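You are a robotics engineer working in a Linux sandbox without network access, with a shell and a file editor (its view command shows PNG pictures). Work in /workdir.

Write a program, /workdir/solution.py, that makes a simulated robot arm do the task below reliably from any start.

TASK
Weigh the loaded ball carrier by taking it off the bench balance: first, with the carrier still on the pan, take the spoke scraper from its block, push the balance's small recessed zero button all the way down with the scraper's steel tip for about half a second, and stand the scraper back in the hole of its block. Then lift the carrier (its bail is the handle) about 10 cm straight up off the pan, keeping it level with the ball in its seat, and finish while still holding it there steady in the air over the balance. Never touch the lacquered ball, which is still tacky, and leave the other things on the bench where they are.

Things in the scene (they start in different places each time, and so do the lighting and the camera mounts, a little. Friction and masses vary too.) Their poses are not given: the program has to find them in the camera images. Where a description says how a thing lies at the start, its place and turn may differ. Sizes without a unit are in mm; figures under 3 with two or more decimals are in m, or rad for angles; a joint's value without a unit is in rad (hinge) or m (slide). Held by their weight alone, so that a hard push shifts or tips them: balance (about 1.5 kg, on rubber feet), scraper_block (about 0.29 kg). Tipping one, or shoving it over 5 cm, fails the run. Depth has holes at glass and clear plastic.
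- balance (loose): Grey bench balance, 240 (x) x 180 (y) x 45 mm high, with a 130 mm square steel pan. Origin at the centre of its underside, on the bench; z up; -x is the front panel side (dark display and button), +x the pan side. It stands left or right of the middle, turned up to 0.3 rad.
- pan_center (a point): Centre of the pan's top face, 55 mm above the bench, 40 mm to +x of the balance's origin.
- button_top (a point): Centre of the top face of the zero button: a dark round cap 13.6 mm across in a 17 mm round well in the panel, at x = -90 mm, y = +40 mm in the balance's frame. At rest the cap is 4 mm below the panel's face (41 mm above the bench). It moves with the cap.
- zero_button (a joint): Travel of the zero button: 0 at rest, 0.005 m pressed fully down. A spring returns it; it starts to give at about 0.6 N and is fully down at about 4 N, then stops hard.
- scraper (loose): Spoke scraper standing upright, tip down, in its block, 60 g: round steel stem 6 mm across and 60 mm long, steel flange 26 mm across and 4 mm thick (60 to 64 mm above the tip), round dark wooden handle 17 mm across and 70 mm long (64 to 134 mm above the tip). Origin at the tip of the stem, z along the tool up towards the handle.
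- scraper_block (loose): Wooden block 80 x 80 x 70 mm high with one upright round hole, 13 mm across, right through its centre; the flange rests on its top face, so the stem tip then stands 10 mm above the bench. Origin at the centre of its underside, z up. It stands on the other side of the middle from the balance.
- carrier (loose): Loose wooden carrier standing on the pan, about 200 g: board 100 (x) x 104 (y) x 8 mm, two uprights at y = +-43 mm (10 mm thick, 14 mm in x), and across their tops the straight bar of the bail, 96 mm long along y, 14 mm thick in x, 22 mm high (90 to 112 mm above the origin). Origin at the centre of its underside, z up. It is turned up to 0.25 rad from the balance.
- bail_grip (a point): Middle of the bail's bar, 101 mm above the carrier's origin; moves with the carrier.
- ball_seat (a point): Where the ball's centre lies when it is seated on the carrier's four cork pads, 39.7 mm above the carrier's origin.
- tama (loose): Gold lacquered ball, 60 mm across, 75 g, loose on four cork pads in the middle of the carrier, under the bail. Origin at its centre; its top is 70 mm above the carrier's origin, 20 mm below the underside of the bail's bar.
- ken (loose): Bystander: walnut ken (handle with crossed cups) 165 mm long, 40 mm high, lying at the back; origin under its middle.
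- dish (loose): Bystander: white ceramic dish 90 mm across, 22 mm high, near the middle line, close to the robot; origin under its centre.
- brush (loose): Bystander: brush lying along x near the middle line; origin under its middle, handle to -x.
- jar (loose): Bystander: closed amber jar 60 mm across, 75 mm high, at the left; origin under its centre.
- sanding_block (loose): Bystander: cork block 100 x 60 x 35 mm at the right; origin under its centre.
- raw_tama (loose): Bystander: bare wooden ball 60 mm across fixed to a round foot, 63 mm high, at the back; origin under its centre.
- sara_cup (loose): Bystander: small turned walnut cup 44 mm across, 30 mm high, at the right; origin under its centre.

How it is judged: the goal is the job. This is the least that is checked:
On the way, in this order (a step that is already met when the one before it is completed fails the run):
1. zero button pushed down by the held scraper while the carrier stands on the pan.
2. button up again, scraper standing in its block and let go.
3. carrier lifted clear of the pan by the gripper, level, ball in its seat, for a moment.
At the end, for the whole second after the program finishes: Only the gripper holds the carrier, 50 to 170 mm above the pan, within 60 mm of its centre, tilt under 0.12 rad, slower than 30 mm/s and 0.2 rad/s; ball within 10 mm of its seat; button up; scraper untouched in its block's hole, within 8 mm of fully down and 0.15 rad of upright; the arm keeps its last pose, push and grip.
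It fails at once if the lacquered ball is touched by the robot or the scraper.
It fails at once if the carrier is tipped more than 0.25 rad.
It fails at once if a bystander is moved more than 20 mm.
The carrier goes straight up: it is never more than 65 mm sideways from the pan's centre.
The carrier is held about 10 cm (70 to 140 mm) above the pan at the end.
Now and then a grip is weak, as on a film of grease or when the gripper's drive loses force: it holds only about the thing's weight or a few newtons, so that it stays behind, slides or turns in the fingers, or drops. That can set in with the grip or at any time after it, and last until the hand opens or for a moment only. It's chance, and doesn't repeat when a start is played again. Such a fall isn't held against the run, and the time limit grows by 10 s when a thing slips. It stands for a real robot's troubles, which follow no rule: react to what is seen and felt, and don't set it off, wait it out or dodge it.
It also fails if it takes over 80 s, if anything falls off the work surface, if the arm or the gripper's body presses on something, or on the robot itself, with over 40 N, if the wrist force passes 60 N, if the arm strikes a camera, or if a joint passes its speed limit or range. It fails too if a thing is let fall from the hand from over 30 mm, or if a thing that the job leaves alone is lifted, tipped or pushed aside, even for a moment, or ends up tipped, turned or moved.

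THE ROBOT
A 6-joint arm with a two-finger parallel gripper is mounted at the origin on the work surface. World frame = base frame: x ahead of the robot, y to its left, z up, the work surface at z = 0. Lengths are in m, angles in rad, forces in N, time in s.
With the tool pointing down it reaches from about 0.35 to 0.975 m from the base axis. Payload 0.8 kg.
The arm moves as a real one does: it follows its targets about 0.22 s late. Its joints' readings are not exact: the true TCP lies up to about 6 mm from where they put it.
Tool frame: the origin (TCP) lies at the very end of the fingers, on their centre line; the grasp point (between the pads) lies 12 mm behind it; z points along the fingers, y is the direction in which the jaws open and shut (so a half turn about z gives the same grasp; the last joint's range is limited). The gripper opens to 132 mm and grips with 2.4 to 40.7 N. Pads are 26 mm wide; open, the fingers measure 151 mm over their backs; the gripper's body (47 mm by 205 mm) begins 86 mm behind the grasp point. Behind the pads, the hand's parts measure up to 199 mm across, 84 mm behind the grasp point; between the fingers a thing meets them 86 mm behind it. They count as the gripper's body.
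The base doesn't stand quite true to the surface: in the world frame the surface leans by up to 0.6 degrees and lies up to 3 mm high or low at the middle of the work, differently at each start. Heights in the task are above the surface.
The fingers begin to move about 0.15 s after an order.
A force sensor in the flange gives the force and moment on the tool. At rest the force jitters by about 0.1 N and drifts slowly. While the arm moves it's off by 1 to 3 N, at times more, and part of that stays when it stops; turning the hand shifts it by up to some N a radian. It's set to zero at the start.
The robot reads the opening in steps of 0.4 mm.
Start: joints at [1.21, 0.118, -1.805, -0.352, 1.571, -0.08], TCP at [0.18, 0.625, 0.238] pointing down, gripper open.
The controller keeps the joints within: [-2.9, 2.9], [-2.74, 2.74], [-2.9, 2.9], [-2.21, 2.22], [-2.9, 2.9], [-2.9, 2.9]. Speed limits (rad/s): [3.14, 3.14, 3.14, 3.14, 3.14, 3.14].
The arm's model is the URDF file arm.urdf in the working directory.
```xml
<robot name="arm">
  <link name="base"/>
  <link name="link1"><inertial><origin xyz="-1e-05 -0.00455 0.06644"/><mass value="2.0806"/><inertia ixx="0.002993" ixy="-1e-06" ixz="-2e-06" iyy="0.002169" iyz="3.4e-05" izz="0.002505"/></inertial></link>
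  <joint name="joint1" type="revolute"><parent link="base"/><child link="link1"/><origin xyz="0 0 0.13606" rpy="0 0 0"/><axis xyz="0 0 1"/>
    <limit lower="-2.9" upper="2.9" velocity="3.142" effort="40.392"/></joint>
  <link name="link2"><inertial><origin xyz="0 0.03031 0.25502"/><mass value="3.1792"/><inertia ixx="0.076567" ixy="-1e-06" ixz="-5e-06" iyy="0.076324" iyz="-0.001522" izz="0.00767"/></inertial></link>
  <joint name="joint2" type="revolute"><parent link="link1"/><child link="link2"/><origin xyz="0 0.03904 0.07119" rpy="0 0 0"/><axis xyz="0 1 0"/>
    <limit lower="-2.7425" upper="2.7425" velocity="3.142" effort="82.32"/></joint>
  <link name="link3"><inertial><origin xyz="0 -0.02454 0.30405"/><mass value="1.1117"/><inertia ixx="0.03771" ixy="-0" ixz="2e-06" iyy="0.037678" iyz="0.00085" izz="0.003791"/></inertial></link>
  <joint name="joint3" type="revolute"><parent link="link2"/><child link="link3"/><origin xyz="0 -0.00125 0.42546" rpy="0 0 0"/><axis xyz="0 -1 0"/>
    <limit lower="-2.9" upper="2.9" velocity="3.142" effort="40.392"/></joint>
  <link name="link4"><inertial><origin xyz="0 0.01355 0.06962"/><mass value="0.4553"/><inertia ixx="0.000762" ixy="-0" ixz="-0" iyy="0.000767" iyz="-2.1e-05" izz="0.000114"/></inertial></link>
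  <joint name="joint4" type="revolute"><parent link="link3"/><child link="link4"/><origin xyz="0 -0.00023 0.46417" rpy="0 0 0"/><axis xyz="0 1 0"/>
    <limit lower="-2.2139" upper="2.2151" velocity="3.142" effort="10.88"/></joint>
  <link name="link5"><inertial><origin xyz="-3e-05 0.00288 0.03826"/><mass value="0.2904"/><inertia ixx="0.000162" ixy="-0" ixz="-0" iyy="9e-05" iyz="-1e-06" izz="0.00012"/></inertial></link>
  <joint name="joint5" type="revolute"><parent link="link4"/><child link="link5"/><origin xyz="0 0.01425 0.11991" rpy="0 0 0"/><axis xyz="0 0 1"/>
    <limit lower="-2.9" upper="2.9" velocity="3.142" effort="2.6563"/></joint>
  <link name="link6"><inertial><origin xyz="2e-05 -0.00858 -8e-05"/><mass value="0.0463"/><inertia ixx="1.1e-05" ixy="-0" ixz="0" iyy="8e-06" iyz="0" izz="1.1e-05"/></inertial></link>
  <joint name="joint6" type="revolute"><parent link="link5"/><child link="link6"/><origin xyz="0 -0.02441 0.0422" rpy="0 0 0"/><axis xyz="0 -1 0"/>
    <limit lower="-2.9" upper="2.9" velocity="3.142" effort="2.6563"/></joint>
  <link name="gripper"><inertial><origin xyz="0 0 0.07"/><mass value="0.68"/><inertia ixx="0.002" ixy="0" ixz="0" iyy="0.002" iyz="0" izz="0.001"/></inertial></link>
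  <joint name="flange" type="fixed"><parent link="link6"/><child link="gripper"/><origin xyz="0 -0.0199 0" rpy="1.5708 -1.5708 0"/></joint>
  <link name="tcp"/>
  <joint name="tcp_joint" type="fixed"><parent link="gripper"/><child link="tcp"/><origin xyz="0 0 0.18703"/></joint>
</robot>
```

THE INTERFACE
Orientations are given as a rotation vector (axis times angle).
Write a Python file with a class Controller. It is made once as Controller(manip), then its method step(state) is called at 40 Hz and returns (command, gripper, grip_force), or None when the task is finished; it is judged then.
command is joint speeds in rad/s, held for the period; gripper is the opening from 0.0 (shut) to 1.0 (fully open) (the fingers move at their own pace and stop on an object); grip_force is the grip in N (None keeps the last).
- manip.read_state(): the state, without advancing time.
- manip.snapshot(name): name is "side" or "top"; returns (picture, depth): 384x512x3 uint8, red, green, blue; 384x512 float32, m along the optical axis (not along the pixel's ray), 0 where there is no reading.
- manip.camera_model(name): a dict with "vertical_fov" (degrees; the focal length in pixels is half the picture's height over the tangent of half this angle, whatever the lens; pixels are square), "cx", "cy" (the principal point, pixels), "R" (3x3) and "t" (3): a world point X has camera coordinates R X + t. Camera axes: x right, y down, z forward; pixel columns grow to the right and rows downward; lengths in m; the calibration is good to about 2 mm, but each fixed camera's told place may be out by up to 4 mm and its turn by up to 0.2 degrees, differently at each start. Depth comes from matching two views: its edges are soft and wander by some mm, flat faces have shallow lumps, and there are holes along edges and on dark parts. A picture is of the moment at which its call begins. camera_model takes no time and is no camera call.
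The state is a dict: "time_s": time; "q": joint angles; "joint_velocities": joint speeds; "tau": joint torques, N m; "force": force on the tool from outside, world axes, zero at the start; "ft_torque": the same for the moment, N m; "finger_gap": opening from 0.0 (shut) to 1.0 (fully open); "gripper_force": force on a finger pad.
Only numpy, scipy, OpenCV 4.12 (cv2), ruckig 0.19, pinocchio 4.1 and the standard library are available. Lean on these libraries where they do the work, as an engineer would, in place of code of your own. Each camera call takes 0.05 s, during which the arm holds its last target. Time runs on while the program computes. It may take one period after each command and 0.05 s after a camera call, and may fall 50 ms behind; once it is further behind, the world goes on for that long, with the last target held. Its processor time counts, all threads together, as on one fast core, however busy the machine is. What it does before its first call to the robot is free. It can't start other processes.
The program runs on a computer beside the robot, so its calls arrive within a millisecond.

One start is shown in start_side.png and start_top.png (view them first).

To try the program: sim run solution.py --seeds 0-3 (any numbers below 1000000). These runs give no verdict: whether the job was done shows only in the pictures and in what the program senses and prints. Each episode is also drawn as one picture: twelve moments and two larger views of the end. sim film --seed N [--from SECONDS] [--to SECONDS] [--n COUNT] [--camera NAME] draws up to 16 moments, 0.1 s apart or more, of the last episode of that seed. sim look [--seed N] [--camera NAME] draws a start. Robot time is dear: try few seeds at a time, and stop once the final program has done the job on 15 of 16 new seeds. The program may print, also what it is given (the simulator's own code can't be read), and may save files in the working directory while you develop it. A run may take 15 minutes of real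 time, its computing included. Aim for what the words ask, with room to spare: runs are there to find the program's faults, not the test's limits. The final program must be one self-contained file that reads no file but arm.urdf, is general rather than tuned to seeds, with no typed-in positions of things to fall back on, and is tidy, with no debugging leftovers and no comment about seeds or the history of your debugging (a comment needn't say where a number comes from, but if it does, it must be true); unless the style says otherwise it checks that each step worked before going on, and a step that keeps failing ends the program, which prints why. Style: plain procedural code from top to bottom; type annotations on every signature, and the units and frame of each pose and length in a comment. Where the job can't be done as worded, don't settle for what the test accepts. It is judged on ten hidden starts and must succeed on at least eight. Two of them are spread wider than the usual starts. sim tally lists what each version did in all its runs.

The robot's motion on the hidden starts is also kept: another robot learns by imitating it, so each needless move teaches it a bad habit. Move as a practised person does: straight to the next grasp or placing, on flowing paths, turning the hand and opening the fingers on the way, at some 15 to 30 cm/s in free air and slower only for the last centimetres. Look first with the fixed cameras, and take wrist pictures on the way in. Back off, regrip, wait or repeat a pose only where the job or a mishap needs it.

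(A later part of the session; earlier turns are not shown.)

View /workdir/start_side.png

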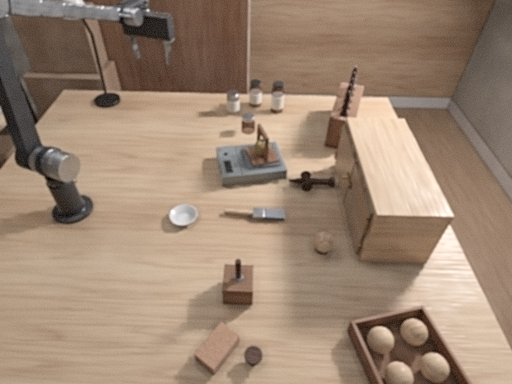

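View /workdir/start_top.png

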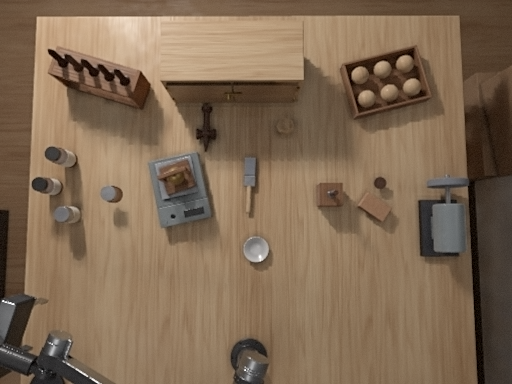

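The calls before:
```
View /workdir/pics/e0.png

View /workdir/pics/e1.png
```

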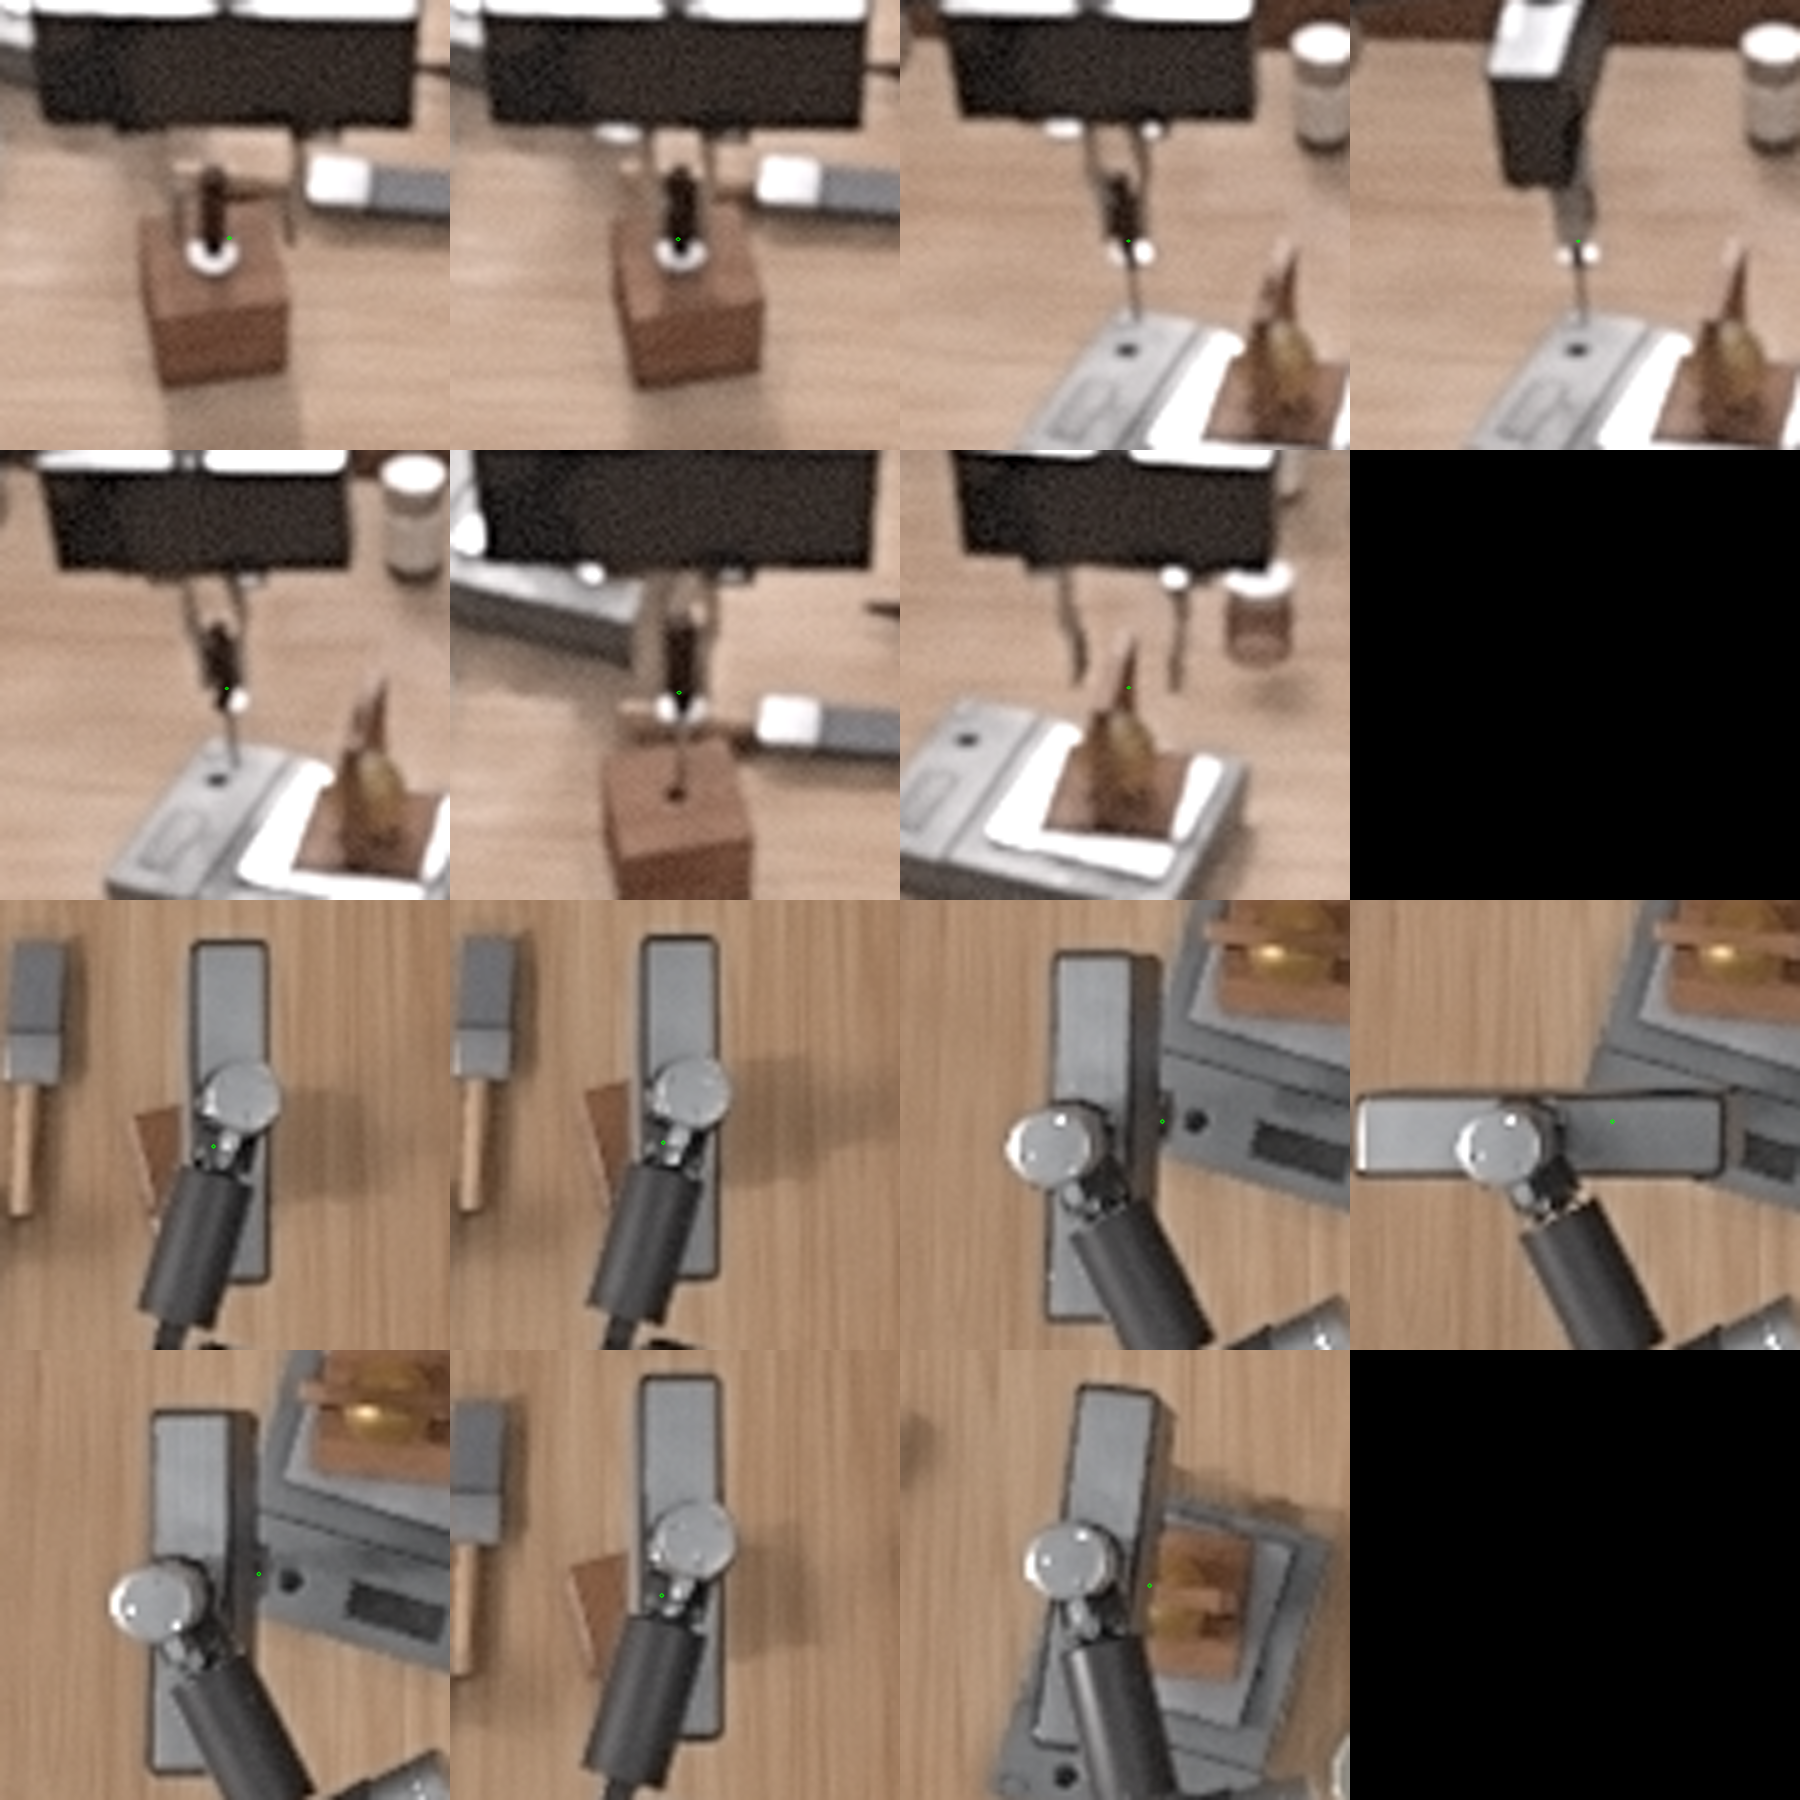

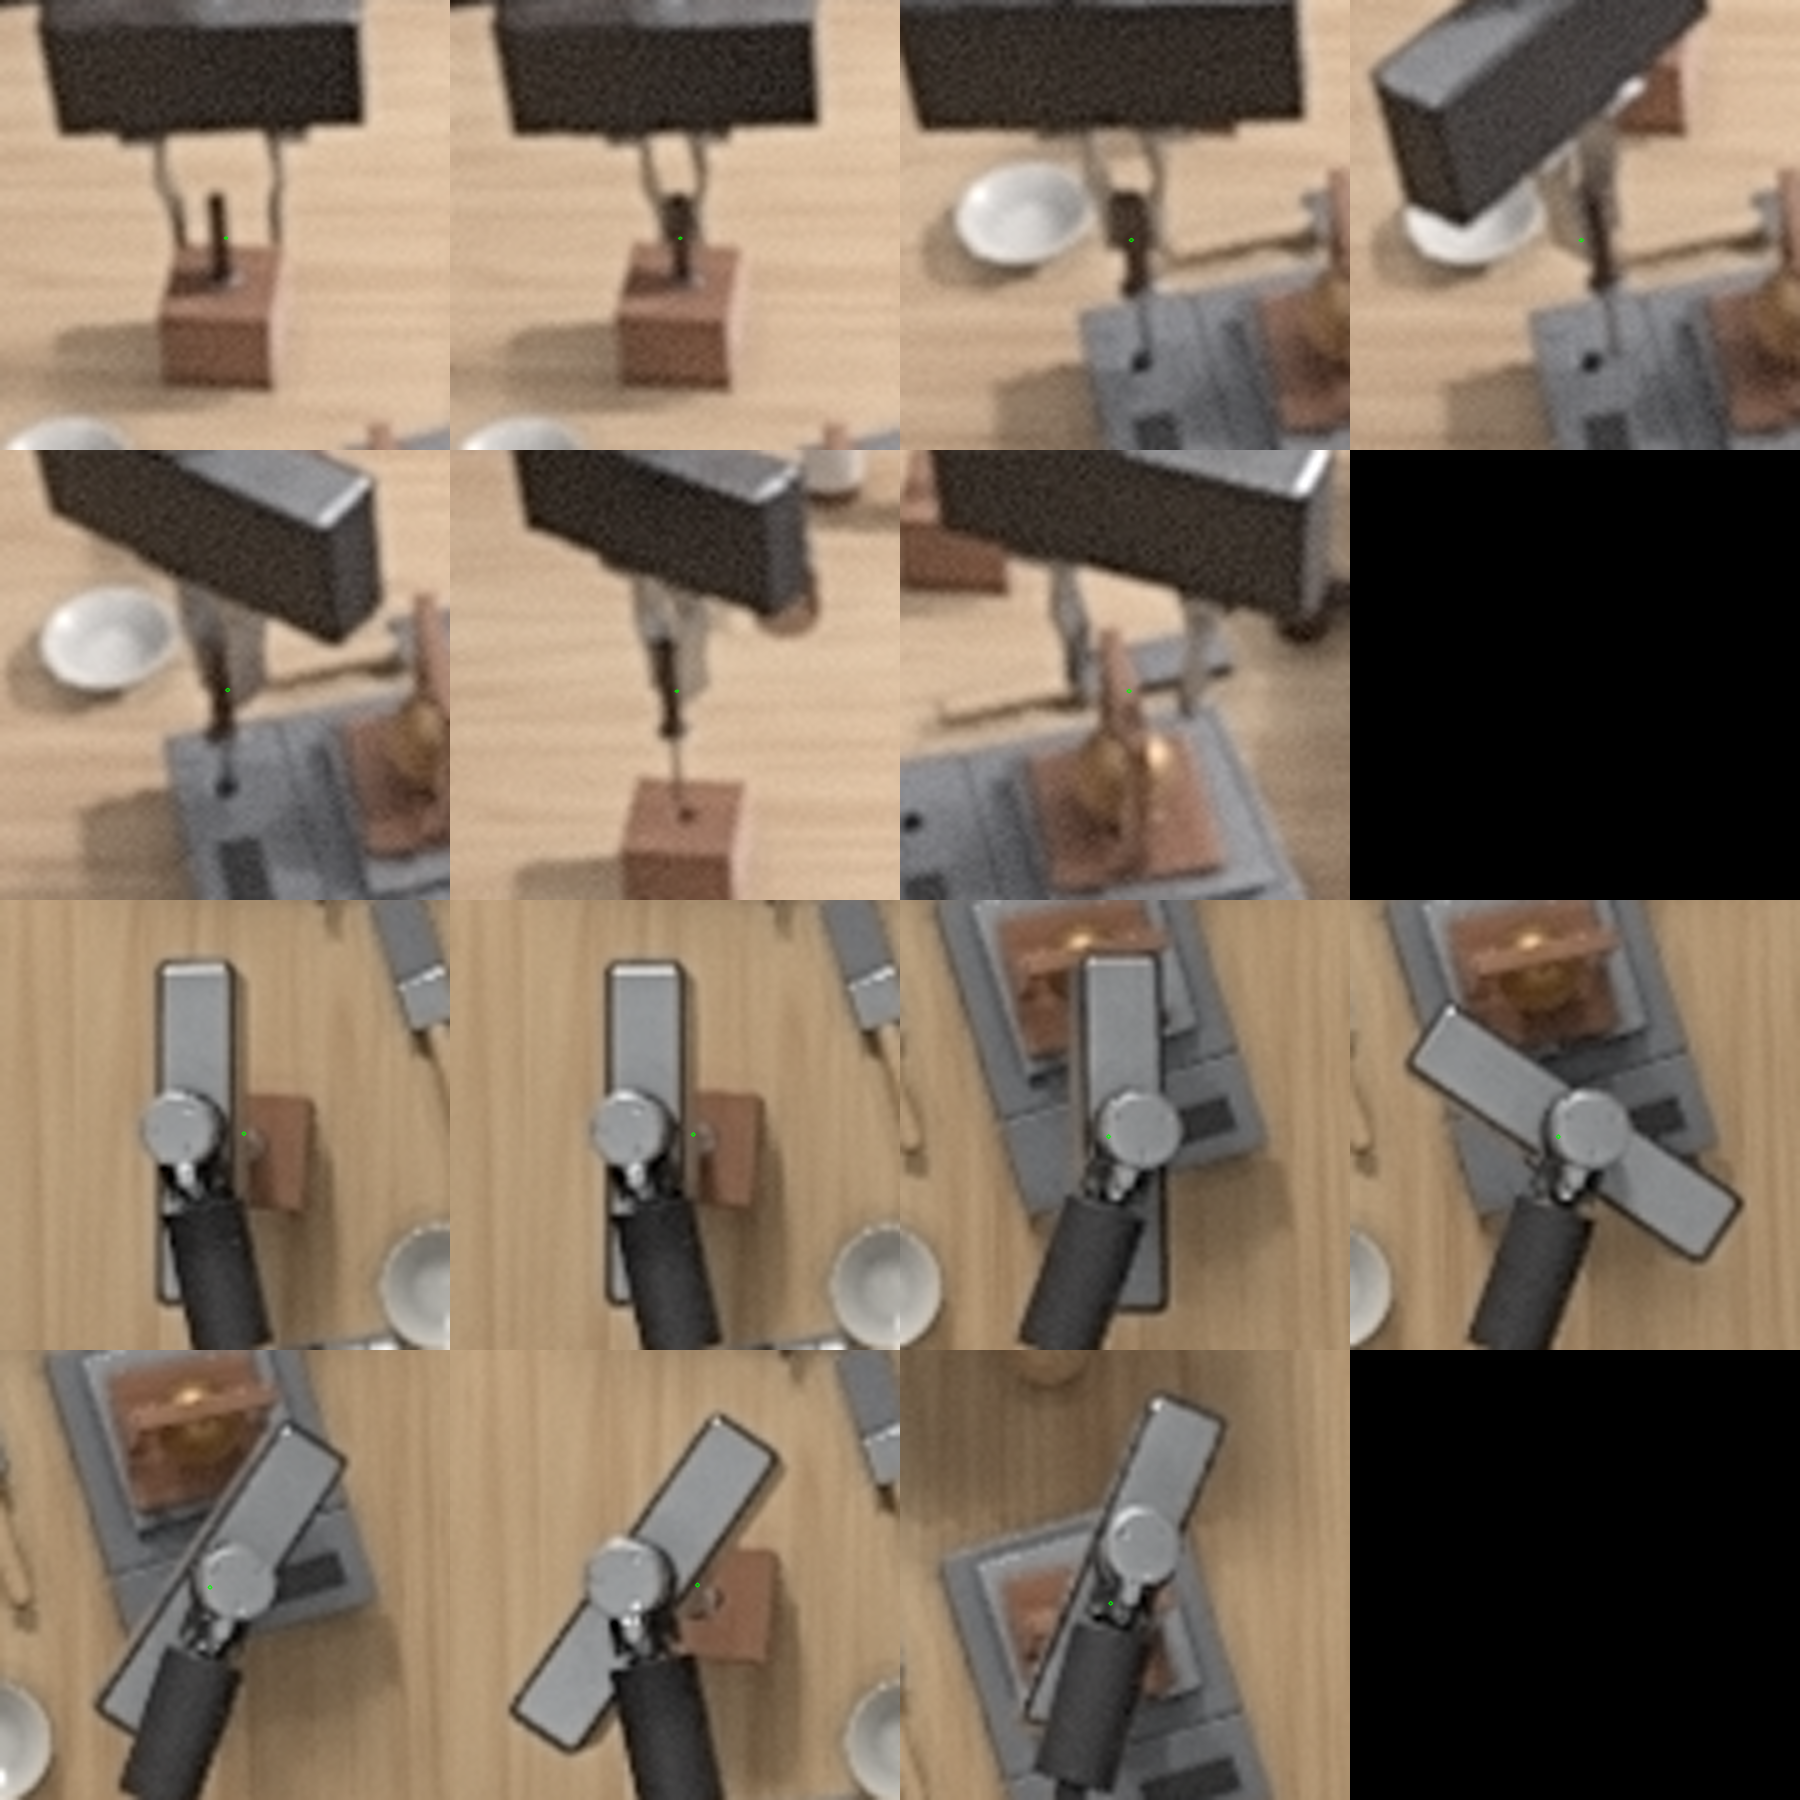

